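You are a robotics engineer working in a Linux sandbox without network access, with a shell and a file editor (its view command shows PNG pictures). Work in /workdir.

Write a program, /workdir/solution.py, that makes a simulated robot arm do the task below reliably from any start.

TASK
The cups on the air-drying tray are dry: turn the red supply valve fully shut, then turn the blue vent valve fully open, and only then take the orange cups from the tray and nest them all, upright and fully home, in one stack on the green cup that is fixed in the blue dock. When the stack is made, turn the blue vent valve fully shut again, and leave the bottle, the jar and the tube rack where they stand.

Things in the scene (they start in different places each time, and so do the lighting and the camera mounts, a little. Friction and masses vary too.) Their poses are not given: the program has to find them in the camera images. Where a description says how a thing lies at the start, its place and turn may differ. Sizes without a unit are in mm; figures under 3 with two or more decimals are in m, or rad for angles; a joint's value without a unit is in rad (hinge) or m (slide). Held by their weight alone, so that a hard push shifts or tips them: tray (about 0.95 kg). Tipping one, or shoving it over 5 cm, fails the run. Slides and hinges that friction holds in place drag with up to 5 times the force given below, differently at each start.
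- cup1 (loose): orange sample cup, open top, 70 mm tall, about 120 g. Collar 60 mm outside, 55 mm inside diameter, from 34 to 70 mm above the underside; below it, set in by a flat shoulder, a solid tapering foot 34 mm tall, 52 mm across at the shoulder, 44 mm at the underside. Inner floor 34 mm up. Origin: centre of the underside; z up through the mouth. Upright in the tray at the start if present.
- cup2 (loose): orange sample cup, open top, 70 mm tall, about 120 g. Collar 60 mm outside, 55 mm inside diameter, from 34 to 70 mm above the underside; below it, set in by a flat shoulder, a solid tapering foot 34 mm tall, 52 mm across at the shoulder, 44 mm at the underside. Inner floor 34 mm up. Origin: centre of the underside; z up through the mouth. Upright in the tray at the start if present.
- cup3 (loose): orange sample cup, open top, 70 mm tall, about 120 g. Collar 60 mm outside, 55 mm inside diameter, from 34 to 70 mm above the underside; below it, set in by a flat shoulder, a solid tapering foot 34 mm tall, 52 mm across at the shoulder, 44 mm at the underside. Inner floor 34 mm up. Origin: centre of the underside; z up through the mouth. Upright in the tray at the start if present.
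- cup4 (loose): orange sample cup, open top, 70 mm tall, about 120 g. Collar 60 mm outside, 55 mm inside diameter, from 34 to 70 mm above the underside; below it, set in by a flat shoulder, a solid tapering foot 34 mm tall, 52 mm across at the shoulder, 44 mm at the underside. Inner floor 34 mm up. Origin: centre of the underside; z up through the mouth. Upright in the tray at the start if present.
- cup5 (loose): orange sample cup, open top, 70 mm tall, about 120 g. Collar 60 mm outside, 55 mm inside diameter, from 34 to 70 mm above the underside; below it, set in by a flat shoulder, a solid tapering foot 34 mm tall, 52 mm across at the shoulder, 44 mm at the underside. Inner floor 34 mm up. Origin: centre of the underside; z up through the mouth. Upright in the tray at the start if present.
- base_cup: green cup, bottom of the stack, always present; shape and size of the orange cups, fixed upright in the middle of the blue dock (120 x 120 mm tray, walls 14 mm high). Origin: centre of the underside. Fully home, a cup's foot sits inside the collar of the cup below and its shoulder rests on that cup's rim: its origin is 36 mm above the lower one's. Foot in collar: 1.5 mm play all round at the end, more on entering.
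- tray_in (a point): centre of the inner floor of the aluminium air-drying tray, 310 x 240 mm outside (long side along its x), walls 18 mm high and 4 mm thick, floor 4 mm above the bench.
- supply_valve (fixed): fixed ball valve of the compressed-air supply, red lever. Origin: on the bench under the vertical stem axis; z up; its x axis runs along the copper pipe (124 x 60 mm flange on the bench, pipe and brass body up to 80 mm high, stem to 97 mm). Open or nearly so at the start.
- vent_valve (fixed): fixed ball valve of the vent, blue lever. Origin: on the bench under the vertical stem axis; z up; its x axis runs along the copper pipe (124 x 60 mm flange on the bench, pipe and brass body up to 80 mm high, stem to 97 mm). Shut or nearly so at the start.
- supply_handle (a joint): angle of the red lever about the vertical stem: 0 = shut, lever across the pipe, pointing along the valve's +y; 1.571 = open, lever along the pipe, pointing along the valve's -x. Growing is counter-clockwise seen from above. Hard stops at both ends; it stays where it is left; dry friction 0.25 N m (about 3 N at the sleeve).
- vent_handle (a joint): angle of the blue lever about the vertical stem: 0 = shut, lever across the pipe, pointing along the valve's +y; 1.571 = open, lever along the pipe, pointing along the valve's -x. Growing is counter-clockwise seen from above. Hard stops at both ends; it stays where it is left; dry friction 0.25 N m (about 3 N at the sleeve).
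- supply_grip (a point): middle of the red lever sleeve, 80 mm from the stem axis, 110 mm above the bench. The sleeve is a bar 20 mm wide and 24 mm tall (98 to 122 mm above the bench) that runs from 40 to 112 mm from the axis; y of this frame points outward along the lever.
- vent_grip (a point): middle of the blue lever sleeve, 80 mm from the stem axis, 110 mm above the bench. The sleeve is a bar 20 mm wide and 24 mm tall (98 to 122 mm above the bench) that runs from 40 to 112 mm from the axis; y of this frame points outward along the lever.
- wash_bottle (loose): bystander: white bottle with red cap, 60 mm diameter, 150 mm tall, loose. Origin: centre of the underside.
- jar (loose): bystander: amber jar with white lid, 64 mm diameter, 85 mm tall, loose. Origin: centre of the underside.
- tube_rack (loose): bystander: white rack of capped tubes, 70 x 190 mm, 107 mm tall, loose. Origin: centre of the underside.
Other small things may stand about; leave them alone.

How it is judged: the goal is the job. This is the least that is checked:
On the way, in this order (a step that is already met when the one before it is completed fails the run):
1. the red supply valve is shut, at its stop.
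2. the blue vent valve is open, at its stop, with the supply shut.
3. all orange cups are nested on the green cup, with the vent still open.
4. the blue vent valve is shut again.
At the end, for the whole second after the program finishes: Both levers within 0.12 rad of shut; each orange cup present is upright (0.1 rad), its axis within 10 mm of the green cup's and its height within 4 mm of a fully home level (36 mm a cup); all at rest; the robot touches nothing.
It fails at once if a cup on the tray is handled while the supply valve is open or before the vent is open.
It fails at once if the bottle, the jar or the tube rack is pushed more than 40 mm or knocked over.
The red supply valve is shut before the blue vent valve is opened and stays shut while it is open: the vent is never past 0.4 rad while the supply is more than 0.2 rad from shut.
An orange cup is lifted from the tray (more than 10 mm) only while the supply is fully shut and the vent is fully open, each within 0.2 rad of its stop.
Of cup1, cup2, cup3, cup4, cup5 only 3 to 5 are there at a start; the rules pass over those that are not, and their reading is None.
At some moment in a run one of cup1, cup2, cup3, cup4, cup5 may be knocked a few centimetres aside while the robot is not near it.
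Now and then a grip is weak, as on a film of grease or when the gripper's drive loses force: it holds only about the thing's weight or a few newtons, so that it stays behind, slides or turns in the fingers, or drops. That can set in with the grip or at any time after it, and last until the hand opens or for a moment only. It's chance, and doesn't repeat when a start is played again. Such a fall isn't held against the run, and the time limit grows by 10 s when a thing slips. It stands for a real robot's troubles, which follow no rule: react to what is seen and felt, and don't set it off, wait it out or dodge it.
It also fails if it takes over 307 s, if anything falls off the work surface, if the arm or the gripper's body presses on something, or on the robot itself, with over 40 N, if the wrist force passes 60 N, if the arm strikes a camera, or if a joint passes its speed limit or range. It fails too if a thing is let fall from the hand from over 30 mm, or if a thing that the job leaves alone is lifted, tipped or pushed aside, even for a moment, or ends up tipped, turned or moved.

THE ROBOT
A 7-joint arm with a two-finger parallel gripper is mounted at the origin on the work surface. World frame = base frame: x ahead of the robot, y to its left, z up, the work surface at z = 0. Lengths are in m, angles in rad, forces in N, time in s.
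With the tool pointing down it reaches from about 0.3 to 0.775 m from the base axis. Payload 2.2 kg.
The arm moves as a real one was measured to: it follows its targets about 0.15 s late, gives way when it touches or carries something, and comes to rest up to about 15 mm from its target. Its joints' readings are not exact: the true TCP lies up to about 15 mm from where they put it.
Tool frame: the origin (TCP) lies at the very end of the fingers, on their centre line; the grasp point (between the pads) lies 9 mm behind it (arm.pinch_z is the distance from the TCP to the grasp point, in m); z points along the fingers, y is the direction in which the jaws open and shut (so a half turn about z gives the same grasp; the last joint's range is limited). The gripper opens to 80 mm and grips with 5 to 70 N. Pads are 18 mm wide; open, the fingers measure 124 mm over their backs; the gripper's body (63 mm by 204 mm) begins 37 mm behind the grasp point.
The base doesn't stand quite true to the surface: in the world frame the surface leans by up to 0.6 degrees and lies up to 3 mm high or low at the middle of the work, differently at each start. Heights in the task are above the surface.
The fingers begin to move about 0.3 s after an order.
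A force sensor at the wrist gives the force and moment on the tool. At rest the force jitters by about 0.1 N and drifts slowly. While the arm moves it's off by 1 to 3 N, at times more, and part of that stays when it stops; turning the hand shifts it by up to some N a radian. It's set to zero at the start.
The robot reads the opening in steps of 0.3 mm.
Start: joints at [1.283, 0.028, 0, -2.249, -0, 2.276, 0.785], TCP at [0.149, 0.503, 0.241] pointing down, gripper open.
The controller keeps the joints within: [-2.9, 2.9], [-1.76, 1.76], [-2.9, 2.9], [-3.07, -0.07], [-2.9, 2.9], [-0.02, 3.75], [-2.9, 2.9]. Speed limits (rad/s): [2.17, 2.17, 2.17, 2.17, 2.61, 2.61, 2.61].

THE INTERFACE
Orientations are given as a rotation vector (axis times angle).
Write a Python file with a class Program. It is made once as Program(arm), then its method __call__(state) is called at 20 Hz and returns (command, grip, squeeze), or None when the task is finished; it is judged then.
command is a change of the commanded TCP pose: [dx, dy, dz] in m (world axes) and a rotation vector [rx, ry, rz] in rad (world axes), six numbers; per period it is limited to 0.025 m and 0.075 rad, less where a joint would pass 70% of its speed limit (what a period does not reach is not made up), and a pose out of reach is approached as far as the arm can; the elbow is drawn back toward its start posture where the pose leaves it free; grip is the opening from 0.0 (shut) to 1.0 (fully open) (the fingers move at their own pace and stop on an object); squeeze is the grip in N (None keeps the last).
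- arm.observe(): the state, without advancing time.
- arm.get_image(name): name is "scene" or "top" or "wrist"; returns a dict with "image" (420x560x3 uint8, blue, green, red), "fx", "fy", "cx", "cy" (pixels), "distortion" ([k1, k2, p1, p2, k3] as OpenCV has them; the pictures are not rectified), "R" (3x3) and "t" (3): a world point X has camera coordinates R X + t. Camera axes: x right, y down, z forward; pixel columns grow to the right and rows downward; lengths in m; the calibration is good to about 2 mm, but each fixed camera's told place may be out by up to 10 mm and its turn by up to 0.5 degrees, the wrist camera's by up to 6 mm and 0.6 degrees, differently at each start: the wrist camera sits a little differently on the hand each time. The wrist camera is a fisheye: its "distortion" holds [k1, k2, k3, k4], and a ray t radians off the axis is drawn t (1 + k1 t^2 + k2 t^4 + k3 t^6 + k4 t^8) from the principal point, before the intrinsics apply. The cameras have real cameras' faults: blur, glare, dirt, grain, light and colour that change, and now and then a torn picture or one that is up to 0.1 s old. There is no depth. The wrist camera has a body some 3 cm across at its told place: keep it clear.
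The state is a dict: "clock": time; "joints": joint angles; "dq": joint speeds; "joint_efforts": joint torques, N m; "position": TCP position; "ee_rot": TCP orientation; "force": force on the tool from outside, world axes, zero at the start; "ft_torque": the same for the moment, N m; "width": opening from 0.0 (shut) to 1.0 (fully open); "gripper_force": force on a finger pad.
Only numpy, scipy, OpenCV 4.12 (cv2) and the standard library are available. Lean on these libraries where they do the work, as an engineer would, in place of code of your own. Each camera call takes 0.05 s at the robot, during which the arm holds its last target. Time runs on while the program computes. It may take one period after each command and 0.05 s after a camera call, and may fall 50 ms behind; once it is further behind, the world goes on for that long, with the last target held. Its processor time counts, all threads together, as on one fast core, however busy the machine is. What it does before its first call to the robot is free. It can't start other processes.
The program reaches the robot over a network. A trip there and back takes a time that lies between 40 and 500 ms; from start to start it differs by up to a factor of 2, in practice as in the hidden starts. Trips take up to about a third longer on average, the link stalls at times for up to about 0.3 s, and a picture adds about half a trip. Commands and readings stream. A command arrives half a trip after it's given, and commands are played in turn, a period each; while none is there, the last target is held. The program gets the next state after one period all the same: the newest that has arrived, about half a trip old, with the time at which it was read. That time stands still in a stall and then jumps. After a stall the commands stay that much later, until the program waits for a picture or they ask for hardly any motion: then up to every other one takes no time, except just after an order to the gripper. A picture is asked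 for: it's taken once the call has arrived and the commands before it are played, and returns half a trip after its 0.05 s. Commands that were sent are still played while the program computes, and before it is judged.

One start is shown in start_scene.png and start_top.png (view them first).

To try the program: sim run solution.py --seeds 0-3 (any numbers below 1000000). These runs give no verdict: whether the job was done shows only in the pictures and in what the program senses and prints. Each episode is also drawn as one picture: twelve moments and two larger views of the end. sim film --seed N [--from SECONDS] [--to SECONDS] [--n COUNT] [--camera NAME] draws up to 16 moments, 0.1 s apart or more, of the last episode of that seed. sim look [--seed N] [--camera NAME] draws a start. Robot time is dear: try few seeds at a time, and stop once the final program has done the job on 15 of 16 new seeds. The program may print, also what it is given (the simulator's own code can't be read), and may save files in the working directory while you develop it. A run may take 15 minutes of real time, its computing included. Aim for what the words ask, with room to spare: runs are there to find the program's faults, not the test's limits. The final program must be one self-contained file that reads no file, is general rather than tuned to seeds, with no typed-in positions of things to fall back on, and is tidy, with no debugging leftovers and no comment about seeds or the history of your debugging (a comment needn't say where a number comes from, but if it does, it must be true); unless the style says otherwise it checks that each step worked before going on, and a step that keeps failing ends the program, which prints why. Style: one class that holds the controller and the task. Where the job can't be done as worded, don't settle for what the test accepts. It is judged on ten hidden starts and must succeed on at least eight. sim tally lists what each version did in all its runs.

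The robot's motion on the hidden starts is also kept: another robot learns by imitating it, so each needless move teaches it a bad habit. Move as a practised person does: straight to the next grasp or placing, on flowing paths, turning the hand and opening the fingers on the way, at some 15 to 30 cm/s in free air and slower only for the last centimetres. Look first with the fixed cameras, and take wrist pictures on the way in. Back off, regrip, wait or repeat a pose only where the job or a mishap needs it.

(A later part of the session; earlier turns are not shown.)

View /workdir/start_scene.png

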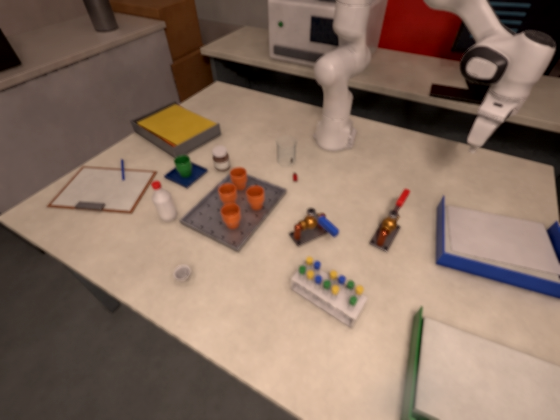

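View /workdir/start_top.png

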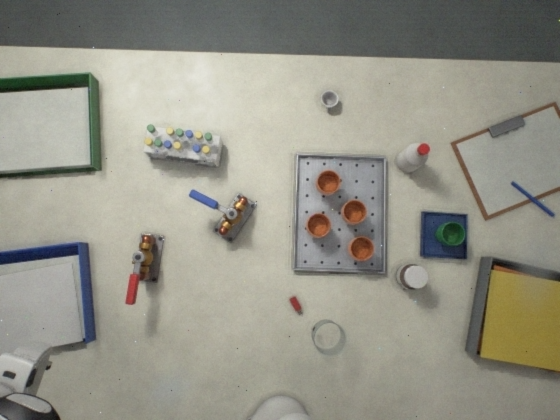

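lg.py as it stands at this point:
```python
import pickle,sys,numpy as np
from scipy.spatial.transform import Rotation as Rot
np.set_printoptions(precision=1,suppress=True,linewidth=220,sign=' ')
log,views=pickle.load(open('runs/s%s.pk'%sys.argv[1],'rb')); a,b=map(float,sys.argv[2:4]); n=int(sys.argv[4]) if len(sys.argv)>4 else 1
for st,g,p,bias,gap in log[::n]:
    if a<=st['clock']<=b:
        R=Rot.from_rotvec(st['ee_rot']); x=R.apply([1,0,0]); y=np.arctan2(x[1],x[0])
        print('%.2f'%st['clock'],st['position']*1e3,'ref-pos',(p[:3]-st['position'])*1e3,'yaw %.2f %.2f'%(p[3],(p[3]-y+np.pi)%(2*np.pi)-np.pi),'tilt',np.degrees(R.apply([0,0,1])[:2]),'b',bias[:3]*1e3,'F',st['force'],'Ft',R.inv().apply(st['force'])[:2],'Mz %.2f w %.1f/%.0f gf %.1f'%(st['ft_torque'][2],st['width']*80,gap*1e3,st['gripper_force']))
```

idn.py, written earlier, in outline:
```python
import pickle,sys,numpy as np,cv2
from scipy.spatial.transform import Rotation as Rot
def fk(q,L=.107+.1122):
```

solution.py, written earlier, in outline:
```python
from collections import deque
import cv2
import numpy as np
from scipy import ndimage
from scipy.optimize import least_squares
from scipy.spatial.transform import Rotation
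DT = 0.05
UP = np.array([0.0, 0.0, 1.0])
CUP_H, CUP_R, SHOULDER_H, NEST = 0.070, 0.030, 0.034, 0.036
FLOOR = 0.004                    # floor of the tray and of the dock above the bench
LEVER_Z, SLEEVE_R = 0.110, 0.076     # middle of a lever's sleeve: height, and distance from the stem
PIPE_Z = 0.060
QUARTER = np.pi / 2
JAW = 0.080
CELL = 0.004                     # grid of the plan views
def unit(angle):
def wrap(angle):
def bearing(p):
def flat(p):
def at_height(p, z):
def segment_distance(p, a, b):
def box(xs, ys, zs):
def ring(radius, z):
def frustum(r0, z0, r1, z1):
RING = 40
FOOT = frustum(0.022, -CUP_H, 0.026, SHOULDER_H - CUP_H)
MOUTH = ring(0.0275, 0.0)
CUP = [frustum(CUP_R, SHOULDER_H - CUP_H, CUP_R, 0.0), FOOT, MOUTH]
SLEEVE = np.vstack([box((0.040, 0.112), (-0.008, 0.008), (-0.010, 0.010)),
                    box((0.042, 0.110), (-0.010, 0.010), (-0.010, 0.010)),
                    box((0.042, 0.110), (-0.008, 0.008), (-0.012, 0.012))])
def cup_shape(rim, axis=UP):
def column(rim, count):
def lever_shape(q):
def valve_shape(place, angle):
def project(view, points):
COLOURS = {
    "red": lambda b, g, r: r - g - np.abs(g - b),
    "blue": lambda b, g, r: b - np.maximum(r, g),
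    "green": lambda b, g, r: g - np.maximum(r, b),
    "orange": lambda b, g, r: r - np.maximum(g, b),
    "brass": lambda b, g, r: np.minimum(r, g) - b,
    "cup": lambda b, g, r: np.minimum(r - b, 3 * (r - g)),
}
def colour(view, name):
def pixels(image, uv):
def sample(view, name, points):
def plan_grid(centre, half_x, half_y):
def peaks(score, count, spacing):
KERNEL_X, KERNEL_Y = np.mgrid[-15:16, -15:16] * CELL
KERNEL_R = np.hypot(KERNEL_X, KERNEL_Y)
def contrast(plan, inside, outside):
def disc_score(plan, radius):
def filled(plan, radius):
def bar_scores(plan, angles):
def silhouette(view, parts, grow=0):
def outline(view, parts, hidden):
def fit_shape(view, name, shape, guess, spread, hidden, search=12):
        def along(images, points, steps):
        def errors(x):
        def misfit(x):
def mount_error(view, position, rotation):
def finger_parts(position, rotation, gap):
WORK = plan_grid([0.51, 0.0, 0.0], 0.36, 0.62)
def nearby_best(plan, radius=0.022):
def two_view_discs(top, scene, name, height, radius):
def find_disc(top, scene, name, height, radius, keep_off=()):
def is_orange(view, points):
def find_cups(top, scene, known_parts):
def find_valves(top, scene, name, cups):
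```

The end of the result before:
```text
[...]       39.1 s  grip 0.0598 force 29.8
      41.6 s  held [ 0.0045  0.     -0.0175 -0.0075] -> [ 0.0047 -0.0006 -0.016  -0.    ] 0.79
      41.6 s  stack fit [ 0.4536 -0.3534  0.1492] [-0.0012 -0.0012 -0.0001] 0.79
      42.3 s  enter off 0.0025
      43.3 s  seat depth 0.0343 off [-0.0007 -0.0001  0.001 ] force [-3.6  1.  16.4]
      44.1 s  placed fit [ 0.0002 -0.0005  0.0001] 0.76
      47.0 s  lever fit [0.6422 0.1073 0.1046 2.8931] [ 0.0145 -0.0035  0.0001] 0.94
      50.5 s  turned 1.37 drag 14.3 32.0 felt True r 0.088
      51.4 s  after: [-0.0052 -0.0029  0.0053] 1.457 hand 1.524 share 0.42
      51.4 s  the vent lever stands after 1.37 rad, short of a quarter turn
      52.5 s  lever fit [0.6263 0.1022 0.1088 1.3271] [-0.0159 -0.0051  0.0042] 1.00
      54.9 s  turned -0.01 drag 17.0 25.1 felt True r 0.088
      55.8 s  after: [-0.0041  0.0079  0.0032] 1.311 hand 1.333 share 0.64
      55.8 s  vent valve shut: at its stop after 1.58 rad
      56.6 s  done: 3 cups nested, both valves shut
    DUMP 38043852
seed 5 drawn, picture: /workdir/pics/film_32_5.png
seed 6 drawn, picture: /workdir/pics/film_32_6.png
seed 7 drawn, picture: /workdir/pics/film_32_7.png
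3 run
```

```bash
cd /workdir; python3 lg.py 6 17.8 25 2 | cut -c1-170;  python3 lg.py 5 28.9 31.2 2| cut -c1-170; python3 lg.py 7 10.8 14.6 2; python3 idn.py 6 26 42
```

View /workdir/m.png

```text
17.87 [ 617.9 -128.9  172.2] ref-pos [ 42.  -52.5 -18.7] yaw 2.60 -0.04 tilt [ 1.2 -0.8] b [-0.1 -1.5 -3.3] F [ 0.2  0.1  0. ] Ft [-0.1  0.2] Mz 0.01 w 80.1/80 gf 0.0
17.97 [ 635.7 -146.2  171.6] ref-pos [ 24.2 -35.2 -29.1] yaw 2.60 -0.03 tilt [ 1.2 -0.9] b [ 0.2 -1.8 -3.5] F [-0.7 -0.2  0.5] Ft [ 0.5 -0.5] Mz 0.02 w 80.1/80 gf 0.0
18.07 [ 651.1 -164.9  170.8] ref-pos [  8.7 -16.5 -39.2] yaw 2.60 -0.02 tilt [ 1.  -0.9] b [ 0.7 -2.6 -3.6] F [ 1.  -0.4  2.2] Ft [-1.1  0.2] Mz 0.02 w 80.1/80 gf 0.0
18.17 [ 658.1 -179.7  163.6] ref-pos [  1.5  -2.1 -41.2] yaw 2.60 -0.00 tilt [ 0.4 -0.6] b [ 1.4 -2.8 -3.6] F [ 0.5 -2.6  1.1] Ft [-1.8 -2. ] Mz 0.01 w 80.1/80 gf 0.0
18.60 [ 652.3 -184.1  107.4] ref-pos [ 6.7  0.8  6.3] yaw 2.60 0.01 tilt [-2.2  0.3] b [ 2.5 -2.5 -3.3] F [-0.3  0.2 -1.3] Ft [ 0.2  0. ] Mz 0.02 w 80.1/80 gf 0.0
18.70 [ 653.  -185.1  107.4] ref-pos [ 5.2  0.2 -3. ] yaw 2.60 0.01 tilt [-2.1  0.3] b [ 3.4 -2.1 -3.1] F [ 0.1 -0.5  0.8] Ft [-0.3 -0.3] Mz 0.00 w 80.1/80 gf 0.0
18.80 [ 653.4 -185.2  106.4] ref-pos [ 4.7 -0.1 -9.4] yaw 2.60 0.01 tilt [-1.9  0.4] b [ 4.3 -1.7 -3. ] F [-0.6  0.4  1.4] Ft [ 0.7  0. ] Mz -0.01 w 80.1/80 gf 0.0
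18.90 [ 653.8 -185.6  100.4] ref-pos [ 4.4  0.3 -8. ] yaw 2.60 0.01 tilt [-1.8  0.5] b [ 5.1 -1.5 -2.9] F [-0.8 -0.1  0.9] Ft [ 0.7 -0.5] Mz 0.00 w 80.1/80 gf 0.0
19.00 [ 654.  -186.8   90.2] ref-pos [ 4.1  1.6 -3.1] yaw 2.60 0.01 tilt [-1.5  0.5] b [ 5.8 -1.2 -2.8] F [-1.1 -0.3  0.3] Ft [ 0.8 -0.8] Mz 0.02 w 80.1/80 gf 0.0
19.10 [ 654.7 -188.1   81.4] ref-pos [ 3.4  2.8 -3.3] yaw 2.60 0.01 tilt [-1.3  0.2] b [ 6.4 -0.8 -2.5] F [-0.9 -0.5 -0.3] Ft [ 0.5 -0.9] Mz 0.02 w 80.1/80 gf 0.0
19.20 [ 656.3 -188.1   77.4] ref-pos [ 1.9  2.8 -8.7] yaw 2.60 0.00 tilt [-0.9 -0. ] b [ 6.8 -0.3 -2.3] F [-0.9 -0.  -0.1] Ft [ 0.8 -0.5] Mz 0.01 w 80.1/80 gf 0.0
19.30 [ 658.1 -187.4   74.9] ref-pos [ -0.    2.2 -12. ] yaw 2.60 -0.00 tilt [-0.4 -0.1] b [ 6.8  0.  -2.2] F [-0.5  0.2  0.6] Ft [ 0.5 -0.1] Mz 0.00 w 80.1/0 gf 0.0
19.40 [ 660.  -186.9   69.6] ref-pos [-1.9  1.7 -8.4] yaw 2.60 -0.00 tilt [ 0.1 -0.2] b [ 6.6  0.3 -2.1] F [-0.5 -0.1  0.4] Ft [ 0.4 -0.4] Mz 0.02 w 80.1/0 gf 0.0
19.50 [ 661.8 -186.6   62.6] ref-pos [-3.6  1.4 -1.5] yaw 2.60 -0.00 tilt [ 0.6 -0.3] b [ 6.   0.6 -2.1] F [-0.5  0.5 -0.2] Ft [ 0.7  0.2] Mz 0.01 w 80.1/0 gf 0.0
19.60 [ 662.9 -186.6   57.5] ref-pos [-4.8  1.3  3.6] yaw 2.60 -0.00 tilt [ 0.8 -0.2] b [ 5.1  0.8 -1.8] F [-0.4 -0.2  0.2] Ft [ 0.2 -0.4] Mz 0.00 w 80.1/0 gf 0.0
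19.70 [ 663.7 -186.7   56.7] ref-pos [-5.6  1.5  4.4] yaw 2.60 0.00 tilt [ 0.9 -0.2] b [ 4.1  1.1 -1. ] F [-0.8  0.2  0.2] Ft [ 0.8 -0.2] Mz 0.00 w 77.3/0 gf 0.0
19.80 [ 665.1 -187.    57.9] ref-pos [-7.   1.8  3.2] yaw 2.60 0.01 tilt [ 1.1 -0.2] b [ 2.7  1.5 -0.3] F [-0.1 -0.   0.1] Ft [ 0.  -0.1] Mz 0.02 w 68.4/0 gf 0.0
19.90 [ 665.6 -187.1   58.3] ref-pos [-7.5  1.9  4.9] yaw 2.60 0.01 tilt [ 1.1 -0.3] b [ 1.3  1.8  0.3] F [-0.7  0.2  0.5] Ft [ 0.7 -0.2] Mz 0.01 w 60.1/0 gf 29.7
20.00 [ 665.6 -187.1   58.2] ref-pos [-7.5  1.9 14.9] yaw 2.60 0.01 tilt [ 1.1 -0.3] b [-0.2  2.2  0.6] F [-1.1  0.5  1.5] Ft [ 1.1 -0.1] Mz 0.03 w 59.8/0 gf 29.7
20.10 [ 665.7 -187.1   58.3] ref-pos [-7.6  1.9 32.8] yaw 2.60 0.01 tilt [ 1.1 -0.3] b [-1.5  2.5  0.6] F [-0.7  0.1 -1.2] Ft [ 0.6 -0.3] Mz 0.01 w 59.8/0 gf 29.7
20.15 [ 665.9 -187.2   58.9] ref-pos [-7.8  1.9 52.2] yaw 2.60 0.01 tilt [ 1.2 -0.3] b [-2.5  2.8  0.6] F [-0.4  0.3 -1.6] Ft [ 0.5  0. ] Mz 0.01 w 59.8/0 gf 29.7
20.15 [ 665.9 -187.2   58.9] ref-pos [-7.8  1.9 72.2] yaw 2.60 0.01 tilt [ 1.2 -0.3] b [-3.2  2.9  0.7] F [-0.4  0.3 -1.6] Ft [ 0.5  0. ] Mz 0.01 w 59.8/0 gf 29.7
20.40 [ 661.4 -186.3   89. ] ref-pos [-4.2 -1.4 59.5] yaw 2.60 0.01 tilt [-0.4  0.3] b [-3.5  3.   0.7] F [-0.2  0.3  0.4] Ft [ 0.4  0.1] Mz 0.01 w 59.8/0 gf 29.7
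20.50 [ 658.6 -185.8  101.1] ref-pos [ -5.8 -14.   57.4] yaw 2.60 0.01 tilt [-0.6  0.6] b [-3.6  3.1  0.8] F [-1.   0.5 -0.2] Ft [ 1.1 -0.1] Mz -0.01 w 59.8/0 gf 29.7
20.60 [ 656.8 -186.   109.8] ref-pos [-12.  -35.8  51.8] yaw 2.60 0.01 tilt [-0.8  0.6] b [-3.5  3.1  0.9] F [-0.8  0.  -2. ] Ft [ 0.7 -0.4] Mz 0.01 w 59.8/0 gf 29.7
20.70 [ 657.1 -186.7  125.8] ref-pos [-21.2 -59.5  37.6] yaw 2.60 0.01 tilt [-0.7  0.4] b [-3.6  3.   1.2] F [-1.  -0.7 -2. ] Ft [ 0.5 -1.1] Mz 0.00 w 59.8/0 gf 29.7
20.80 [ 657.5 -188.1  148.2] ref-pos [-30.5 -82.5  16.9] yaw 2.60 0.00 tilt [-0.3  0.2] b [-3.6  3.   1.5] F [-0.2  0.4 -0.5] Ft [ 0.4  0.3] Mz -0.01 w 59.8/0 gf 29.7
20.90 [ 653.6 -196.2  165.2] ref-pos [-35.5 -98.8   1.5] yaw 2.60 -0.00 tilt [-0.4 -0.2] b [-3.7  3.   1.5] F [ 0.4  2.6  2.3] Ft [ 0.9  2.4] Mz -0.02 w 59.8/0 gf 29.7
21.00 [ 642.7 -216.5  167. ] ref-pos [ -33.4 -102.8    1.4] yaw 2.60 -0.00 tilt [-1.  -0.2] b [-3.8  2.9  1.4] F [-0.7  1.9  0.4] Ft [ 1.5  1.3] Mz 0.01 w 59.8/0 gf 29.7
21.10 [ 628.1 -246.3  162.9] ref-pos [-27.7 -97.3   7.3] yaw 2.60 -0.00 tilt [-1.5  0. ] b [-3.9  2.9  1.4] F [-0.4 -0.6 -2. ] Ft [-0.1 -0.7] Mz 0.01 w 59.8/0 gf 29.7
21.20 [ 617.3 -276.4  164.8] ref-pos [-25.3 -90.3   7. ] yaw 2.60 0.00 tilt [-1.2 -0. ] b [-3.9  2.8  1.6] F [-1.6 -1.2 -2.3] Ft [ 0.7 -1.8] Mz 0.04 w 59.8/0 gf 29.7
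21.30 [ 609.8 -301.1  169. ] ref-pos [-23.  -79.9   1.7] yaw 2.60 0.01 tilt [-0.8 -0.2] b [-4.   2.8  1.6] F [-0.  -0.2 -0.8] Ft [-0.1 -0.2] Mz -0.00 w 59.8/0 gf 29.7
21.40 [ 600.6 -321.7  169.9] ref-pos [-15.4 -63.7  -3.8] yaw 2.60 0.01 tilt [-0.6 -0.2] b [-4.1  2.7  1.7] F [-0.3  0.2 -0.9] Ft [ 0.4  0. ] Mz -0.00 w 59.8/0 gf 29.7
21.50 [ 591.4 -343.7  170.1] ref-pos [ -6.3 -41.8 -11. ] yaw 2.60 0.01 tilt [-0.4 -0.3] b [-4.2  2.5  1.8] F [ 0.3  0.7 -1.8] Ft [ 0.2  0.8] Mz -0.00 w 59.8/0 gf 29.7
21.60 [ 582.5 -367.3  171.6] ref-pos [  2.6 -18.2 -18.9] yaw 2.60 0.01 tilt [-0.2 -0.3] b [-4.   2.1  1.7] F [-0.6 -2.  -0.7] Ft [-0.6 -2. ] Mz -0.01 w 59.8/0 gf 29.7
22.08 [ 576.2 -381.5  141.4] ref-pos [ 8.9 -4.  11.8] yaw 2.60 -0.01 tilt [-0.7  0.9] b [-2.6  1.7  2.3] F [-0.8  0.1 -2.1] Ft [ 0.7 -0.3] Mz 0.01 w 59.8/0 gf 29.7
22.44 [ 581.5 -384.8  147.4] ref-pos [ 2.6 -0.   6.6] yaw 2.60 -0.01 tilt [ 0.1  0.4] b [-1.7  1.4  2.8] F [-0.4 -0.2 -0.6] Ft [ 0.3 -0.4] Mz 0.02 w 59.8/0 gf 29.7
22.54 [ 581.7 -384.9  147.6] ref-pos [ 1.   0.8  3.6] yaw 2.60 -0.01 tilt [ 0.1  0.4] b [-1.   1.3  3.2] F [-0.6  0.1 -1.2] Ft [ 0.6 -0.2] Mz 0.00 w 59.8/0 gf 29.7
22.64 [ 581.7 -385.   147.6] ref-pos [-0.   1.4 -3.5] yaw 2.60 -0.01 tilt [ 0.1  0.3] b [-0.5  1.2  3.7] F [-0.6  0.2 -1.7] Ft [ 0.6 -0.1] Mz 0.01 w 59.8/0 gf 29.7
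22.74 [ 582.  -385.4  149.4] ref-pos [ -0.3   1.8 -11.4] yaw 2.60 -0.01 tilt [ 0.2  0.3] b [-0.2  1.3  4. ] F [-0.3  0.1 -0.6] Ft [ 0.3 -0.1] Mz 0.01 w 59.8/0 gf 29.7
22.84 [ 580.7 -384.6  147.9] ref-pos [  1.    1.1 -16.5] yaw 2.60 -0.01 tilt [ 0.   0.4] b [-0.   1.5  4. ] F [ 0.4  0.3  0. ] Ft [-0.2  0.4] Mz 0.02 w 59.8/0 gf 29.7
22.94 [ 576.4 -382.2  139.1] ref-pos [  5.3  -1.3 -14.5] yaw 2.60 -0.00 tilt [-0.7  0.8] b [ 0.7  1.4  4. ] F [-1.3  0.6 -1.2] Ft [ 1.4 -0.2] Mz 0.02 w 59.8/0 gf 29.7
23.04 [ 574.7 -381.7  128.7] ref-pos [  6.9  -1.9 -11.1] yaw 2.60 0.00 tilt [-1.   0.9] b [ 1.8  1.1  4.1] F [-0.5 -0.  -1. ] Ft [ 0.4 -0.3] Mz 0.00 w 59.8/0 gf 29.7
23.14 [ 576.5 -382.5  126.8] ref-pos [ 5.1 -1.   2. ] yaw 2.60 0.00 tilt [-0.7  0.6] b [ 2.7  0.9  4.1] F [-0.9  0.8  7.5] Ft [ 1.3  0.3] Mz -0.02 w 59.8/0 gf 29.6
23.24 [ 577.1 -382.7  126.3] ref-pos [ 4.5 -0.9  8.7] yaw 2.60 0.01 tilt [-0.6  0.4] b [ 3.6  0.7  4. ] F [-0.4  0.5 12.5] Ft [ 0.8  0.2] Mz -0.01 w 59.8/0 gf 29.7
23.34 [ 578.2 -382.9  127.1] ref-pos [ 3.5 -0.7 13.3] yaw 2.60 0.01 tilt [-0.5  0.2] b [ 4.2  0.6  3.9] F [-0.9  0.3 -0.6] Ft [ 0.9 -0.2] Mz -0.00 w 59.8/0 gf 29.7
23.44 [ 579.6 -382.9  129.6] ref-pos [ 2.1 -0.7 12.3] yaw 2.60 0.01 tilt [-0.2  0.1] b [ 4.7  0.5  3.9] F [-1.1  0.2 -2.2] Ft [ 1.  -0.4] Mz -0.00 w 59.8/0 gf 29.7
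23.78 [ 584.5 -384.4  145.3] ref-pos [-2.7  0.8 -6.6] yaw 2.60 0.00 tilt [ 0.7 -0.6] b [ 4.1  0.7  3.6] F [-0.6  0.1 -1.4] Ft [ 0.6 -0.3] Mz 0.01 w 59.8/0 gf 29.7
23.88 [ 584.2 -384.4  145.1] ref-pos [ -2.2   0.7 -12.6] yaw 2.60 0.00 tilt [ 0.6 -0.6] b [ 3.6  0.8  3.2] F [-0.6  0.2 -1.2] Ft [ 0.6 -0.2] Mz -0.01 w 59.8/0 gf 29.7
23.98 [ 584.  -384.4  144.6] ref-pos [ -1.8   0.6 -19.7] yaw 2.60 0.00 tilt [ 0.6 -0.6] b [ 3.2  1.   3.1] F [-0.1  0.1 -0.4] Ft [ 0.1  0. ] Mz 0.02 w 59.8/0 gf 29.7
24.08 [ 582.6 -383.9  139.2] ref-pos [ -0.3   0.1 -21.3] yaw 2.60 0.00 tilt [ 0.2 -0.3] b [ 3.  1.  3.] F [ 0.2  0.1  0.1] Ft [-0.1  0.2] Mz -0.00 w 59.8/0 gf 29.7
24.18 [ 580.7 -383.3  128.1] ref-pos [  1.5  -0.5 -15.6] yaw 2.60 0.00 tilt [-0.3 -0.1] b [ 3.  1.  3.] F [-0.5 -0.3 -0.9] Ft [ 0.3 -0.5] Mz 0.01 w 59.8/0 gf 29.7
24.28 [ 579.8 -383.1  116.4] ref-pos [ 2.4 -0.7 -8.2] yaw 2.60 0.00 tilt [-0.5  0.1] b [ 3.  1.  3.] F [-0.4 -0.4 -1.5] Ft [ 0.1 -0.6] Mz 0.01 w 59.8/0 gf 29.7
24.38 [ 579.6 -382.8  107.9] ref-pos [ 2.7 -0.9 -3.8] yaw 2.60 0.00 tilt [-0.6  0.1] b [ 3.  1.  3.] F [ 0.1  0.  -1.1] Ft [-0.1  0.1] Mz -0.01 w 59.8/0 gf 29.7
24.48 [ 580.  -382.6  103.7] ref-pos [ 2.2 -1.2 -4.1] yaw 2.60 0.00 tilt [-0.5  0.1] b [ 3.  1.  3.] F [-0.2  0.  -1.6] Ft [ 0.2 -0.1] Mz 0.00 w 59.8/0 gf 29.7
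24.58 [ 580.1 -382.6  101.7] ref-pos [ 2.1 -1.2 -6.6] yaw 2.60 0.00 tilt [-0.5  0.1] b [ 3.  1.  3.] F [-0.2  0.1 -0.7] Ft [ 0.2  0. ] Mz 0.01 w 59.8/0 gf 29.7
24.68 [ 580.3 -382.6   99.4] ref-pos [ 1.9 -1.2 -8.8] yaw 2.60 0.00 tilt [-0.4  0.1] b [ 3.  1.  3.] F [-0.2  0.5 -0.7] Ft [ 0.4  0.3] Mz 0.00 w 59.8/0 gf 29.7
24.78 [ 580.6 -382.4   95.7] ref-pos [ 1.6 -1.3 -9.6] yaw 2.60 0.00 tilt [-0.3  0.1] b [ 3.  1.  3.] F [-0.6  0.1 -0.6] Ft [ 0.5 -0.2] Mz -0.01 w 59.8/0 gf 29.7
24.88 [ 581.1 -382.7   94.4] ref-pos [ 1.1 -1.  -1.2] yaw 2.60 -0.00 tilt [-0.2  0. ] b [ 3.  1.  3.] F [-1.4  0.8  3.4] Ft [ 1.7 -0. ] Mz 0.01 w 59.8/80 gf 29.7
28.93 [ 439.2 -253.   209.5] ref-pos [  6.5   3.2 -18.3] yaw 2.70 0.01 tilt [ 0.4 -0.4] b [-1.6 -0.8  1. ] F [-0.9 -2.8 -0.3] Ft [-0.4 -2.9] Mz -0.01 w 59.5/0 gf 30.0
29.03 [ 437.  -258.7  203.1] ref-pos [  8.6   8.8 -18.2] yaw 2.70 0.01 tilt [-0.1 -0. ] b [-0.4 -0.7  1.2] F [-0.8 -2.5 -0.7] Ft [-0.4 -2.5] Mz 0.00 w 59.5/0 gf 30.0
29.38 [ 440.  -247.2  175.3] ref-pos [ 4.9 -3.3  2.7] yaw 2.70 -0.00 tilt [-1.8  0.7] b [ 0.6 -1.1  1.5] F [-0.2 -0.5 -2.2] Ft [-0.1 -0.5] Mz -0.00 w 59.5/0 gf 30.0
29.48 [ 440.1 -248.   175.4] ref-pos [ 4.3 -3.  -2.7] yaw 2.70 -0.00 tilt [-1.7  0.7] b [ 1.5 -1.4  1.8] F [-0.3 -0.4 -1.4] Ft [ 0.  -0.5] Mz -0.01 w 59.5/0 gf 30.0
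29.57 [ 440.4 -248.8  174.9] ref-pos [ 3.9 -2.4 -4.2] yaw 2.70 -0.00 tilt [-1.5  0.7] b [ 2.4 -1.7  2. ] F [ 0.3 -0.5 -0.6] Ft [-0.5 -0.3] Mz -0.00 w 59.5/0 gf 30.0
29.68 [ 440.2 -249.5  171. ] ref-pos [ 4.  -1.6 -0.3] yaw 2.70 -0.00 tilt [-1.2  0.6] b [ 3.2 -1.9  2.2] F [-0.2 -0.1 -1.1] Ft [ 0.2 -0.2] Mz -0.00 w 59.5/0 gf 30.0
29.77 [ 440.4 -250.4  165.9] ref-pos [ 3.8 -0.7  4.8] yaw 2.70 -0.00 tilt [-1.   0.5] b [ 4.  -2.1  2.6] F [-0.9 -0.2 -2.2] Ft [ 0.7 -0.5] Mz -0.01 w 59.5/0 gf 30.0
29.88 [ 441.6 -251.2  163.9] ref-pos [ 2.6  0.1  6.8] yaw 2.70 -0.00 tilt [-0.7  0.3] b [ 4.6 -2.1  3.7] F [-0.4 -0.5 -1.9] Ft [ 0.2 -0.6] Mz -0.00 w 59.5/0 gf 30.0
29.98 [ 442.9 -251.5  164.2] ref-pos [ 1.3  0.4  4.4] yaw 2.70 -0.00 tilt [-0.4  0.2] b [ 4.9 -2.   5. ] F [ 0.1 -0.3 -1.4] Ft [-0.2 -0.2] Mz 0.00 w 59.5/0 gf 30.0
30.07 [ 443.8 -251.7  164.5] ref-pos [ 0.4  0.6 -0.8] yaw 2.70 -0.00 tilt [-0.2  0.1] b [ 5.  -1.9  5.8] F [-0.2 -0.2 -1.1] Ft [ 0.1 -0.3] Mz -0.01 w 59.5/0 gf 30.0
30.18 [ 444.4 -251.8  164.7] ref-pos [-0.2  0.7 -8. ] yaw 2.70 -0.00 tilt [-0.1  0. ] b [ 5.  -1.8  6.2] F [ 0.1 -0.4 -1.3] Ft [-0.3 -0.3] Mz -0.01 w 59.5/0 gf 30.0
30.27 [ 444.6 -251.7  164.4] ref-pos [ -0.4   0.6 -14. ] yaw 2.70 -0.00 tilt [ 0.  0.] b [ 5.  -1.8  6.2] F [ 0.1 -0.4 -0.6] Ft [-0.3 -0.3] Mz 0.00 w 59.5/0 gf 30.0
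30.38 [ 444.1 -251.1  161.1] ref-pos [  0.1  -0.  -15.9] yaw 2.70 -0.00 tilt [ 0.1  0. ] b [ 5.  -1.8  6.2] F [-0.5 -0.3 -0.3] Ft [ 0.3 -0.5] Mz -0.01 w 59.5/0 gf 30.0
30.48 [ 443.2 -250.4  154.1] ref-pos [  1.   -0.8 -13.4] yaw 2.70 0.00 tilt [ 0.1  0.1] b [ 5.  -1.8  6.2] F [-0.5 -0.2 -1.1] Ft [ 0.3 -0.4] Mz -0.00 w 59.5/0 gf 30.0
30.57 [ 443.  -250.3  146.7] ref-pos [  1.2  -0.8 -10.5] yaw 2.70 0.00 tilt [ 0.   0.1] b [ 5.  -1.8  6.2] F [ 0.3  0.  -1.1] Ft [-0.2  0.2] Mz -0.00 w 59.5/0 gf 30.0
30.68 [ 443.3 -250.6  140.9] ref-pos [ 0.9 -0.6 -9.2] yaw 2.70 0.00 tilt [ 0.  0.] b [ 5.  -1.8  6.2] F [ 0.   0.1 -1.3] Ft [ 0.   0.1] Mz -0.00 w 59.5/0 gf 30.0
30.77 [ 443.6 -250.8  136.7] ref-pos [ 0.6 -0.3 -9.5] yaw 2.70 0.00 tilt [ 0.  0.] b [ 5.  -1.8  6.2] F [-0.  -0.1 -1.1] Ft [-0.  -0.1] Mz 0.02 w 59.5/0 gf 30.0
30.88 [ 443.8 -250.9  133. ] ref-pos [  0.5  -0.2 -10. ] yaw 2.70 0.00 tilt [ 0.1  0. ] b [ 5.  -1.8  6.2] F [-0.  -0.4 -0.9] Ft [-0.2 -0.4] Mz 0.00 w 59.5/0 gf 30.0
30.98 [ 444.3 -251.2  131.3] ref-pos [-0.1  0.1 -1.1] yaw 2.70 0.00 tilt [ 0.2 -0. ] b [ 5.  -1.8  6.2] F [-2.5  0.7  7.4] Ft [ 2.5 -0.4] Mz 0.02 w 59.5/80 gf 30.0
10.88 [ 637.   192.5   97.9] ref-pos [ 2.4  1.6  8.5] yaw 1.39 -0.02 tilt [ 0.1 -0.1] b [ 2.3  3.4  4.3] F [-0.2  0.2  0.3] Ft [ 0.1 -0.3] Mz -0.00 w 46.4/0 gf 0.0
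10.98 [ 637.8  192.8   98.2] ref-pos [ 1.6  1.4  8.2] yaw 1.39 -0.01 tilt [ 0.2  0.1] b [ 2.6  3.7  6. ] F [ 0.2  0.2 -0.2] Ft [ 0.2  0.2] Mz 0.01 w 38.2/0 gf 0.0
11.08 [ 638.3  193.3   98.8] ref-pos [ 1.   0.8  7.7] yaw 1.39 0.00 tilt [ 0.3  0.1] b [ 2.8  3.9  7.5] F [-0.1  0.1 -0.5] Ft [ 0.1 -0.1] Mz -0.00 w 28.3/0 gf 0.0
11.18 [ 641.8  193.    99.6] ref-pos [-3.3  1.3  6.9] yaw 1.40 0.03 tilt [ 1.   0.3] b [ 2.8  4.   8.3] F [-1.6  2.5 -0.9] Ft [ 2.1 -2.1] Mz 0.19 w 19.7/0 gf 30.0
11.28 [ 641.8  193.1   99.5] ref-pos [-7.6  1.7  6.9] yaw 1.45 0.08 tilt [ 1.   0.3] b [ 2.8  4.   8.3] F [-0.  -1.6 -2.2] Ft [-1.6  0.2] Mz 0.27 w 19.7/0 gf 30.0
11.37 [ 641.8  193.1   99.6] ref-pos [-15.5   2.2   6.9] yaw 1.54 0.16 tilt [ 1.   0.3] b [ 2.8  4.   8.3] F [-0.  -1.8 -3.4] Ft [-1.8  0.3] Mz 0.26 w 19.7/0 gf 30.0
11.37 [ 641.8  193.1   99.6] ref-pos [-24.3   2.    6.9] yaw 1.64 0.26 tilt [ 1.   0.3] b [ 2.8  4.   8.3] F [-0.  -1.8 -3.4] Ft [-1.8  0.3] Mz 0.26 w 19.7/0 gf 30.0
11.37 [ 641.8  193.1   99.6] ref-pos [-33.    0.9   6.9] yaw 1.74 0.36 tilt [ 1.   0.3] b [ 2.8  4.   8.3] F [-0.  -1.8 -3.4] Ft [-1.8  0.3] Mz 0.26 w 19.7/0 gf 30.0
11.68 [ 641.4  193.1   99.7] ref-pos [-41.2  -1.    6.7] yaw 1.84 0.43 tilt [ 1.   0.1] b [ 2.8  4.   8.3] F [  2.4  -2.1 -10.2] Ft [-1.7  2.6] Mz -0.80 w 19.7/0 gf 30.4
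11.78 [ 641.1  193.1   99.7] ref-pos [-49.3  -3.7   6.8] yaw 1.93 0.52 tilt [ 0.9  0.1] b [ 2.8  4.   8.3] F [ 2.7 -2.3 -9.5] Ft [-1.9  2.8] Mz -0.84 w 19.7/0 gf 30.4
11.88 [ 637.5  193.5   99.5] ref-pos [-53.7  -7.6   6.9] yaw 1.99 0.53 tilt [ 0.7 -0. ] b [ 2.8  4.   8.3] F [ 3.3 -1.2 -8.9] Ft [-0.9  3.3] Mz -0.78 w 19.7/0 gf 30.3
11.93 [ 634.8  193.7   99.5] ref-pos [-58.9 -11.8   7. ] yaw 2.03 0.54 tilt [ 0.6 -0.1] b [ 2.8  4.   8.3] F [ 5.4 -2.3 -8.9] Ft [-1.9  5.5] Mz -0.69 w 19.7/0 gf 30.3
12.08 [ 623.2  193.8   99.2] ref-pos [-54.6 -16.7   7.3] yaw 2.10 0.46 tilt [ 0.6  0. ] b [ 2.8  4.   8.3] F [  6.5  -1.2 -10.5] Ft [-1.6  6.3] Mz -0.58 w 19.7/0 gf 30.2
12.18 [ 615.3  192.8   98.9] ref-pos [-53.4 -21.5   7.5] yaw 2.19 0.45 tilt [ 0.7  0.1] b [ 2.8  4.   8.3] F [  7.2  -0.3 -10.7] Ft [-1.5  7. ] Mz -0.52 w 19.7/0 gf 30.1
12.28 [ 607.6  191.1   98.7] ref-pos [-51.8 -26.3   7.7] yaw 2.29 0.45 tilt [ 0.7  0.2] b [ 2.8  4.   8.3] F [  9.7   0.1 -11.8] Ft [-2.5  9.2] Mz -0.36 w 19.7/0 gf 30.1
12.38 [ 601.2  189.    98.5] ref-pos [-50.9 -31.2   7.9] yaw 2.38 0.46 tilt [ 0.9  0.3] b [ 2.8  4.   8.3] F [ 12.2   1.3 -13. ] Ft [-3.  11.7] Mz -0.11 w 19.7/0 gf 30.0
12.48 [ 596.1  186.9   98.3] ref-pos [-50.7 -36.4   8.1] yaw 2.46 0.47 tilt [ 1.2  0.5] b [ 2.8  4.   8.3] F [ 15.7   2.6 -14.5] Ft [-3.8 15.1] Mz 0.13 w 19.7/0 gf 30.2
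12.58 [ 591.2  184.4   98.2] ref-pos [-50.1 -41.6   8.3] yaw 2.52 0.47 tilt [ 1.5  0.5] b [ 2.8  4.   8.3] F [ 17.    2.9 -15.1] Ft [-5.3 16. ] Mz 0.17 w 19.7/0 gf 30.3
12.68 [ 585.5  181.    97.9] ref-pos [-48.2 -46.3   8.5] yaw 2.59 0.46 tilt [ 1.6  0.6] b [ 2.8  4.   8.3] F [ 17.5   5.4 -14.5] Ft [-4.7 17.3] Mz 0.22 w 19.7/0 gf 30.3
12.78 [ 579.5  176.5   97.8] ref-pos [-44.9 -49.7   8.7] yaw 2.66 0.43 tilt [ 1.5  0.8] b [ 2.8  4.   8.3] F [ 17.    6.7 -15.8] Ft [-5.  17.1] Mz 0.24 w 19.7/0 gf 30.4
12.88 [ 574.   171.6   97.5] ref-pos [-40.5 -50.8   8.9] yaw 2.73 0.41 tilt [ 1.5  0.9] b [ 2.8  4.   8.3] F [ 16.6   8.2 -16.2] Ft [-5.2 17.2] Mz 0.27 w 19.7/0 gf 30.5
12.98 [ 569.1  166.3   97.3] ref-pos [-35.6 -49.5   9.1] yaw 2.80 0.39 tilt [ 1.6  1.1] b [ 2.8  4.   8.3] F [ 18.1   9.9 -17.3] Ft [-6.7 18.9] Mz 0.34 w 19.7/0 gf 30.6
13.08 [ 565.   161.1   97.1] ref-pos [-31.  -47.7   9.3] yaw 2.88 0.39 tilt [ 1.6  1.3] b [ 2.8  4.   8.3] F [ 18.8  10.6 -17.7] Ft [-8.3 19.2] Mz 0.40 w 19.7/0 gf 30.7
13.18 [ 561.6  155.8   97. ] ref-pos [-27.2 -45.6   9.5] yaw 2.94 0.38 tilt [ 1.7  1.4] b [ 2.8  4.   8.3] F [ 18.3  13.5 -19.2] Ft [-7.7 20.6] Mz 0.46 w 19.7/0 gf 30.9
13.28 [ 558.6  150.3   96.8] ref-pos [-23.8 -43.3   9.6] yaw 3.01 0.37 tilt [ 1.7  1.5] b [ 2.8  4.   8.3] F [ 18.6  14.5 -19.8] Ft [-8.9 20.9] Mz 0.52 w 19.7/0 gf 31.0
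13.38 [ 556.5  145.5   96.8] ref-pos [-21.4 -41.7   9.7] yaw 3.06 0.36 tilt [ 1.7  1.6] b [ 2.8  4.   8.3] F [ 15.9  14.1 -19.9] Ft [-8.2 18.7] Mz 0.45 w 19.7/0 gf 30.9
13.48 [ 554.9  141.1   96.7] ref-pos [-19.6 -40.4   9.7] yaw 3.10 0.33 tilt [ 1.5  1.6] b [ 2.8  4.   8.3] F [ 13.8  13.8 -19.5] Ft [-7.6 17.1] Mz 0.27 w 19.7/0 gf 30.6
13.58 [ 553.4  136.5   96.7] ref-pos [-17.9 -38.8   9.8] yaw 3.13 0.29 tilt [ 1.4  1.6] b [ 2.8  4.   8.3] F [ 12.4  12.5 -19.2] Ft [-7.8 15. ] Mz 0.12 w 19.7/0 gf 30.5
13.68 [ 553.   134.5   96.7] ref-pos [-12.5   1.7   9.8] yaw 2.78 -0.12 tilt [ 1.4  1.7] b [ 2.8  4.   8.3] F [ 15.2  18.3 -24.1] Ft [-9.9 20.6] Mz -0.70 w 19.7/48 gf 30.7
13.78 [ 553.3  134.3   96.8] ref-pos [-12.9   1.9   9.7] yaw 2.78 -0.16 tilt [ 1.5  1.9] b [ 2.8  4.   8.3] F [ 16.6  19.6 -26.1] Ft [-11.9  21.5] Mz -1.06 w 20.0/48 gf 32.0
13.88 [ 553.8  134.1   96.8] ref-pos [-13.4   2.1   9.6] yaw 2.78 -0.21 tilt [ 1.7  2. ] b [ 2.8  4.   8.3] F [ 16.6  22.4 -27. ] Ft [-12.4  23.5] Mz -1.13 w 20.7/48 gf 33.6
13.98 [ 554.3  133.9   96.8] ref-pos [-13.8   2.3   9.6] yaw 2.78 -0.25 tilt [ 1.8  2.2] b [ 2.8  4.   8.3] F [ 16.7  25.  -27. ] Ft [-13.2  25.5] Mz -1.19 w 21.3/48 gf 34.8
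14.08 [ 554.6  133.8   96.9] ref-pos [-14.2   2.4   9.6] yaw 2.78 -0.28 tilt [ 1.9  2.2] b [ 2.8  4.   8.3] F [ 15.9  25.8 -26.3] Ft [-13.   25.9] Mz -1.15 w 21.9/48 gf 35.8
14.18 [ 554.5  134.3   96.9] ref-pos [-14.1   1.9   9.6] yaw 2.78 -0.26 tilt [ 1.9  2.2] b [ 2.8  4.   8.3] F [ 15.1  15.2 -24.4] Ft [-12.8  15.6] Mz -0.74 w 21.3/48 gf 31.8
14.28 [ 554.1  135.    96.7] ref-pos [-13.7   1.1   9.8] yaw 2.78 -0.18 tilt [ 1.9  2. ] b [ 2.8  4.   8.3] F [  6.3   2.5 -11.4] Ft [-5.4  3.1] Mz 0.03 w 20.4/48 gf 28.4
14.38 [ 551.1  138.   100. ] ref-pos [-10.6  -1.8   6.5] yaw 2.78 -0.08 tilt [ 1.3  1.6] b [ 2.8  4.   8.3] F [ 0.  -0.  -1.2] Ft [-0. -0.] Mz -0.05 w 26.4/48 gf 0.0
14.48 [ 549.   142.8  107.1] ref-pos [-8.6 -6.6 -0.7] yaw 2.78 -0.03 tilt [ 1.1  1.4] b [ 2.8  4.   8.3] F [-1.   0.4 -0.2] Ft [ 1.  0.] Mz -0.02 w 35.9/48 gf 0.0
fk err [ 0. -0. -0.] [-0. -0.  0.]
0.1
1 426 [ 0.15  -4.657  0.018  0.847] 12.036201962032061
2 487 [ 0.197  2.13   0.021 -5.703] 19.38268253760452
3 403 [ 0.124 -0.477  0.001 -5.241] 8.627590218462464
4 454 [ 0.196  1.366  0.015 -7.86 ] 21.622624261845072
5 389 [0.196 1.777 0.005 3.606] 11.22058388931854
6 481 [ 0.155 12.63   0.015  9.199] 20.28924322797564
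7 378 [ 0.145 11.92   0.013 -0.806] 14.79964004480404
0.15
1 426 [ 0.113 -5.267  0.016  1.101] 10.481083691027589
2 487 [ 0.166 -0.898  0.015 -5.318] 16.835654265165818
3 403 [ 0.074 -0.466 -0.002 -5.116] 8.746378090125818
4 454 [ 0.152  1.489  0.009 -7.956] 20.14371942821883
5 389 [0.15  1.908 0.002 3.679] 11.135424736138988
6 481 [ 0.12  11.254  0.011  9.094] 17.51777804390458
7 378 [ 0.101 11.268  0.009 -0.811] 14.487581462064618
0.2
1 426 [ 0.074 -5.894  0.013  1.357] 9.838237295876201
2 487 [ 0.13  -3.219  0.01  -4.944] 15.727718222125892
3 403 [ 0.024 -0.599 -0.003 -4.904] 8.946609852407066
4 454 [ 0.105  1.612  0.004 -8.218] 20.25532482004251
5 389 [ 0.102  2.076 -0.     3.763] 11.097037416411615
6 481 [ 0.081 10.188  0.007  9.142] 16.234233526226546
7 378 [ 0.054 11.149  0.005 -0.86 ] 14.760809102720122
```

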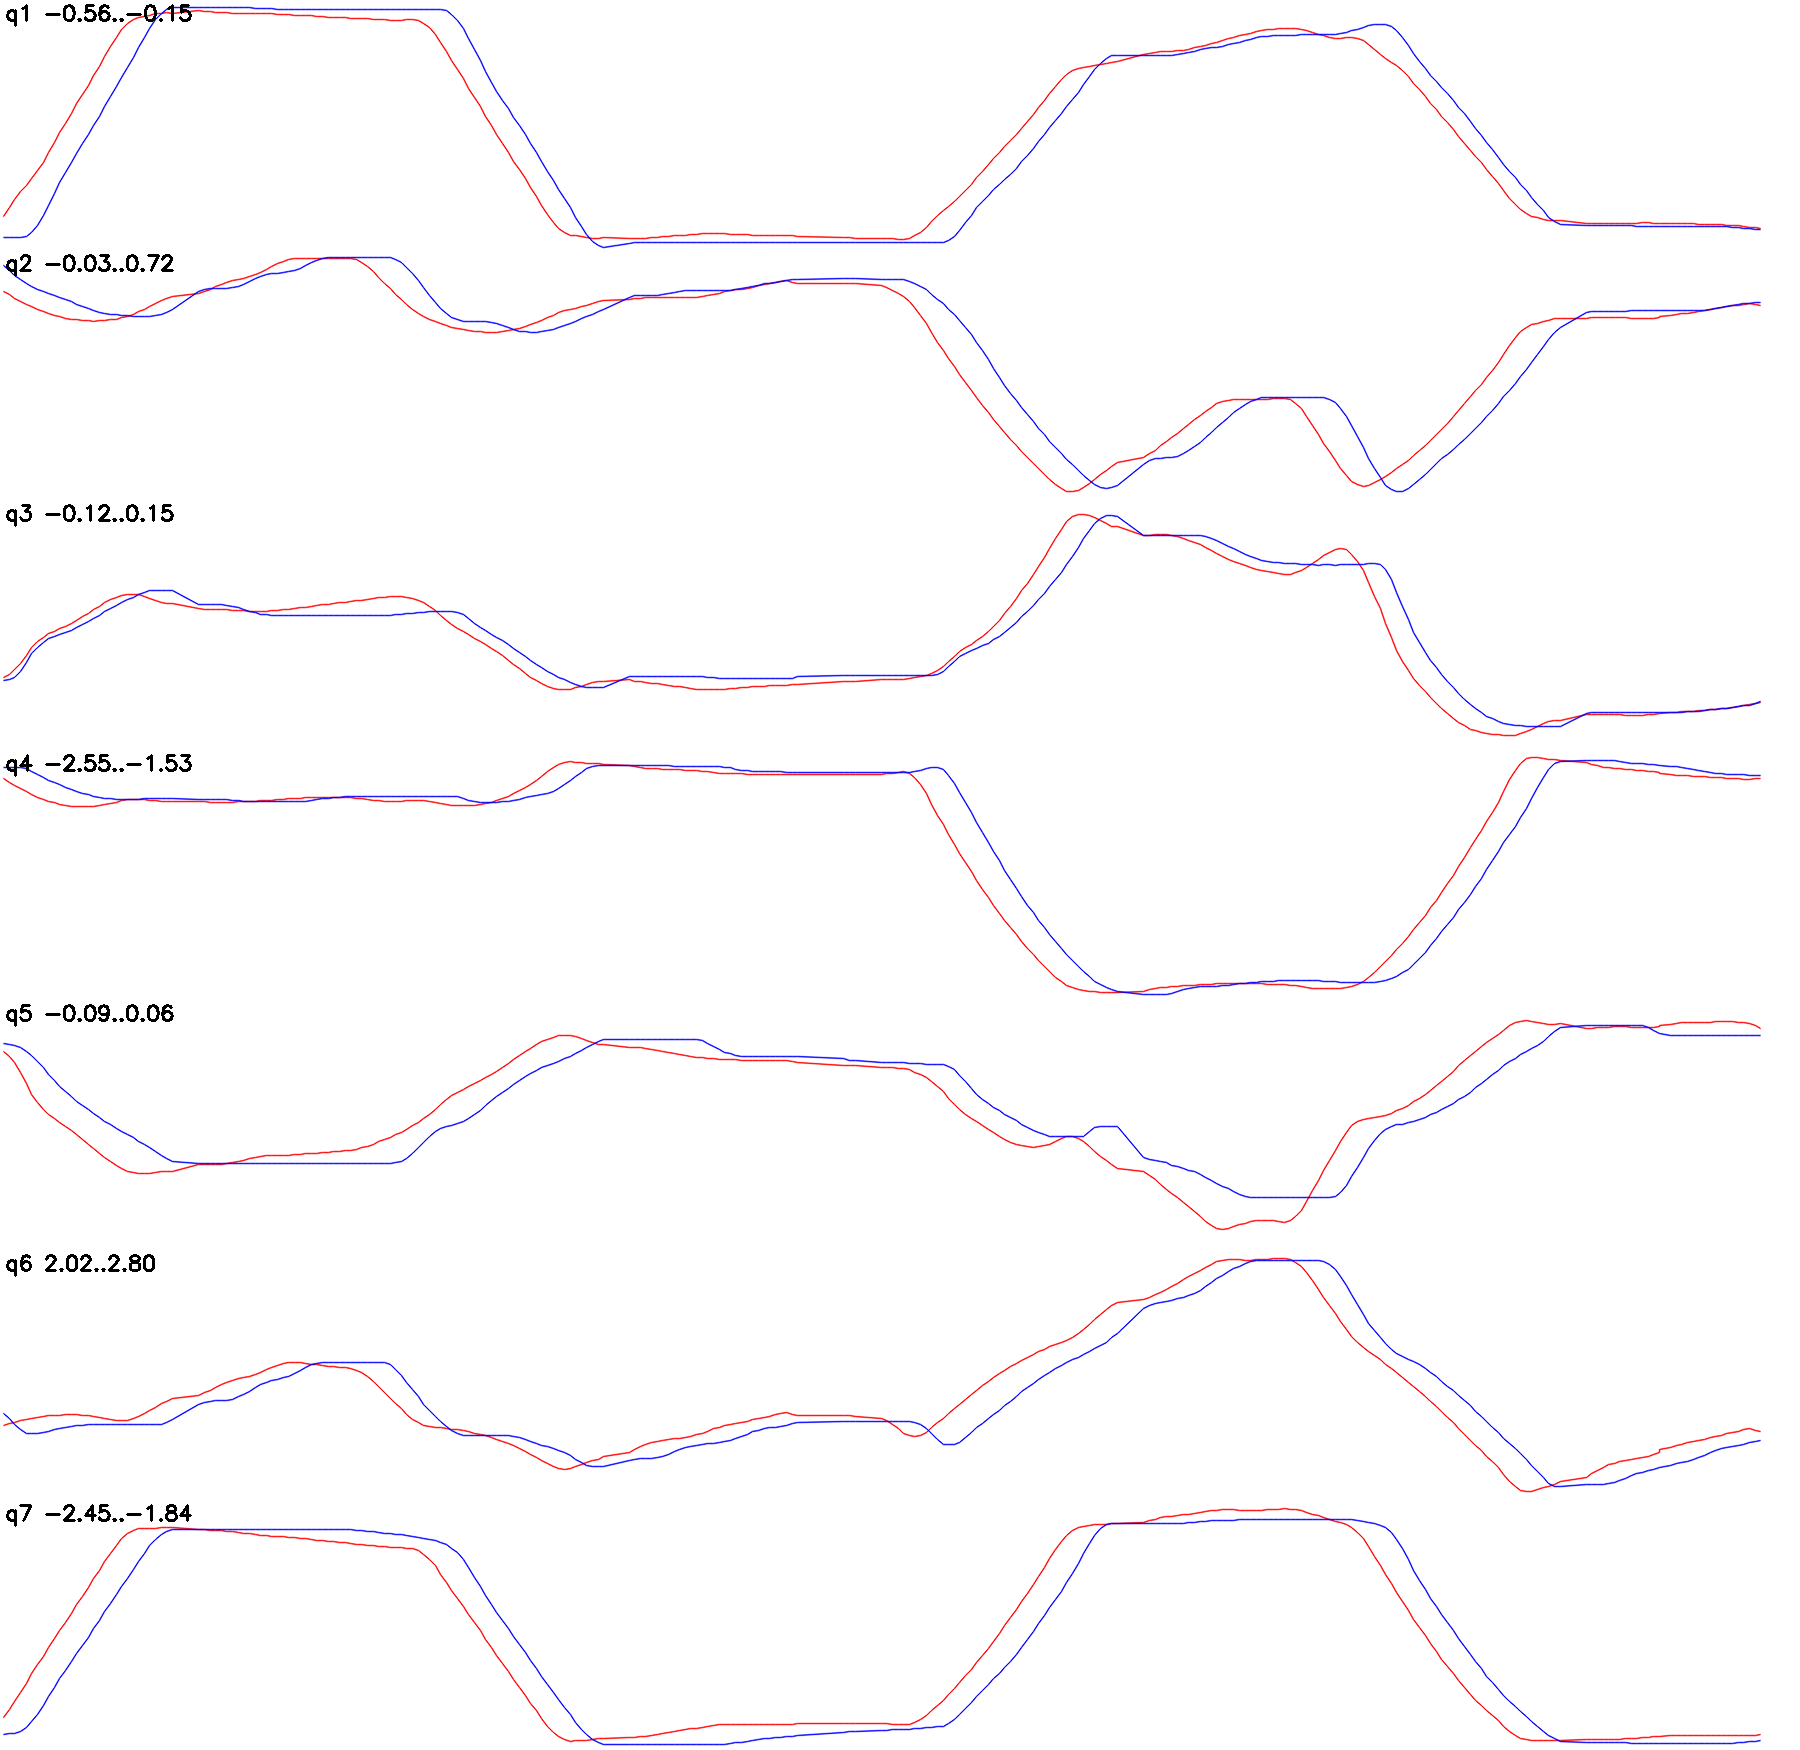

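```bash
cd /workdir; cat > idn2.py <<'E'
from idn import *
import solution as S
from scipy.optimize import least_squares
def load2(s,ff):
    log,views=pickle.load(open('runs/s%s.pk'%s,'rb'))
    j=log[0][0]['joints'].copy(); lean=np.zeros(7); out=[]
    for st,g,p,b,gap in log:
        off=b.copy()
        if ff:
            ch,J=S.joint_step(j,p); j+=ch; lean+=np.clip(np.clip(lean+ch/.004,-1,1)-lean,-.6,.6); off=off+J@(np.array([0.008, 0.008, 0.007, 0.010, 0.020, 0.020, 0.026])*lean+np.array([0.0, 0.05, 0.0, 0.07, 0.02, 0.05, 0.02])*ch/.05)
        q=st['joints']; P=p[:3]+off[:3]; RC=Rot.from_rotvec(off[3:])*Rot.from_euler('ZXY',[p[3],np.pi,p[4]]); qc=q.copy()
        for i in range(3):
            pp,R,J=S.kinematics(qc); qc=qc+np.linalg.pinv(J)@np.r_[P-pp,(RC*Rot.from_matrix(R).inv()).as_rotvec()]
        out.append((st['clock'],q,qc,st['dq'],st['force'],S.kinematics(q)[2],st['gripper_force']))
    T,Q,QC,DQ,F,J,GF=map(np.array,zip(*out))
    dT=np.r_[.05,np.diff(T)]; bad=np.abs(dT-.05)>.03
    ok=(np.linalg.norm(F,axis=1)<3.5)&(T>1)&(np.convolve(bad,np.ones(8),'full')[:len(T)]==0)&~((GF>1)&(np.array([l[0]['width'] for l in log])<.4))
    return dict(T=T,Q=Q,QC=QC,DQ=DQ,F=F,J=J,ok=ok,DDQ=np.gradient(DQ,axis=0)/.05)
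if __name__=='__main__':
  D=[load2(4,0),load2(5,1),load2(6,1),load2(7,1)]; pickle.dump(D,open('D.pk','wb'))
  Kq=np.diag([40,30,50,25,35,25,10.]);Dq=np.diag([4,6,5,5,3,2,1.]);Kx=np.diag([400,400,400,15,15,15.]);Dx=np.diag([37,37,37,2,2,2.])
  for d in D:
    J=d['J'];Jt=J.transpose(0,2,1);K=Kq+Jt@Kx@J;B=Dq+Jt@Dx@J
    best=None
    for dl in np.arange(.05,.3,.02):
        E=np.array([np.interp(d['T']-dl,d['T'],d['QC'][:,j]) for j in range(7)]).T-d['Q']
        tau=np.einsum('nij,nj->ni',K,E)-np.einsum('nij,nj->ni',B,d['DQ'])-np.einsum('nji,nj->ni',J[:,:3],-d['F']*0)
        R=[]
        for j in range(7):
            v=d['DQ'][:,j];k=d['ok']&(abs(v)>.015); A=np.c_[np.sign(v),np.ones_like(v),v,d['DDQ']][k]; x=np.linalg.lstsq(A,tau[k,j],rcond=None)[0]; R.append([*x[:3],x[3+j],np.std(A@x-tau[k,j])])
        R=np.array(R)
        if best is None or R[:,4].sum()<best[1][:,4].sum(): best=dl,R
    print(best[0]);print(best[1].T)
E
python3 idn2.py
```

```text
0.17000000000000004
[[-0.234  0.633  0.779  0.719  0.738  1.162  0.447]
 [ 0.18  -1.049  0.134  0.442 -0.246  0.386 -0.404]
 [ 3.098 -0.209 -2.452  1.051  2.3    1.136  0.663]
 [ 2.427  2.38   2.051  1.961  0.494  0.374  0.137]
 [ 0.678  0.598  0.703  0.578  0.316  0.266  0.122]]
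0.19
[[-0.401  0.64  -0.229  0.676  0.772  1.039  0.44 ]
 [ 0.06  -0.922 -0.057  0.298  0.025  0.387  0.082]
 [-2.722 -1.664 -2.467 -1.69   1.63   1.635  0.252]
 [ 1.539  1.759  0.831  1.32  -0.043  0.308  0.05 ]
 [ 0.502  0.811  0.987  0.856  0.453  0.329  0.088]]
0.19
[[-0.333  0.488 -0.888  0.398  0.934  0.903  0.441]
 [-0.378 -0.816 -0.337  0.474  0.193  0.478  0.057]
 [-0.279 -0.399  2.893 -0.385  0.384  1.895  0.478]
 [ 1.73   1.89   0.824  1.501 -0.193  0.306  0.133]
 [ 1.879  1.14   1.367  1.265  0.442  0.334  0.151]]
0.21000000000000002
[[-0.087  0.75   0.121  0.64   1.059  1.133  0.469]
 [ 0.1   -0.893 -0.384  0.377 -0.003  0.302  0.06 ]
 [-4.547 -3.194 -8.072 -2.159 -1.076  1.393  0.262]
 [ 1.563  1.951  0.75   1.335  0.208  0.334  0.1  ]
 [ 0.401  0.909  0.816  0.854  0.359  0.304  0.08 ]]
```

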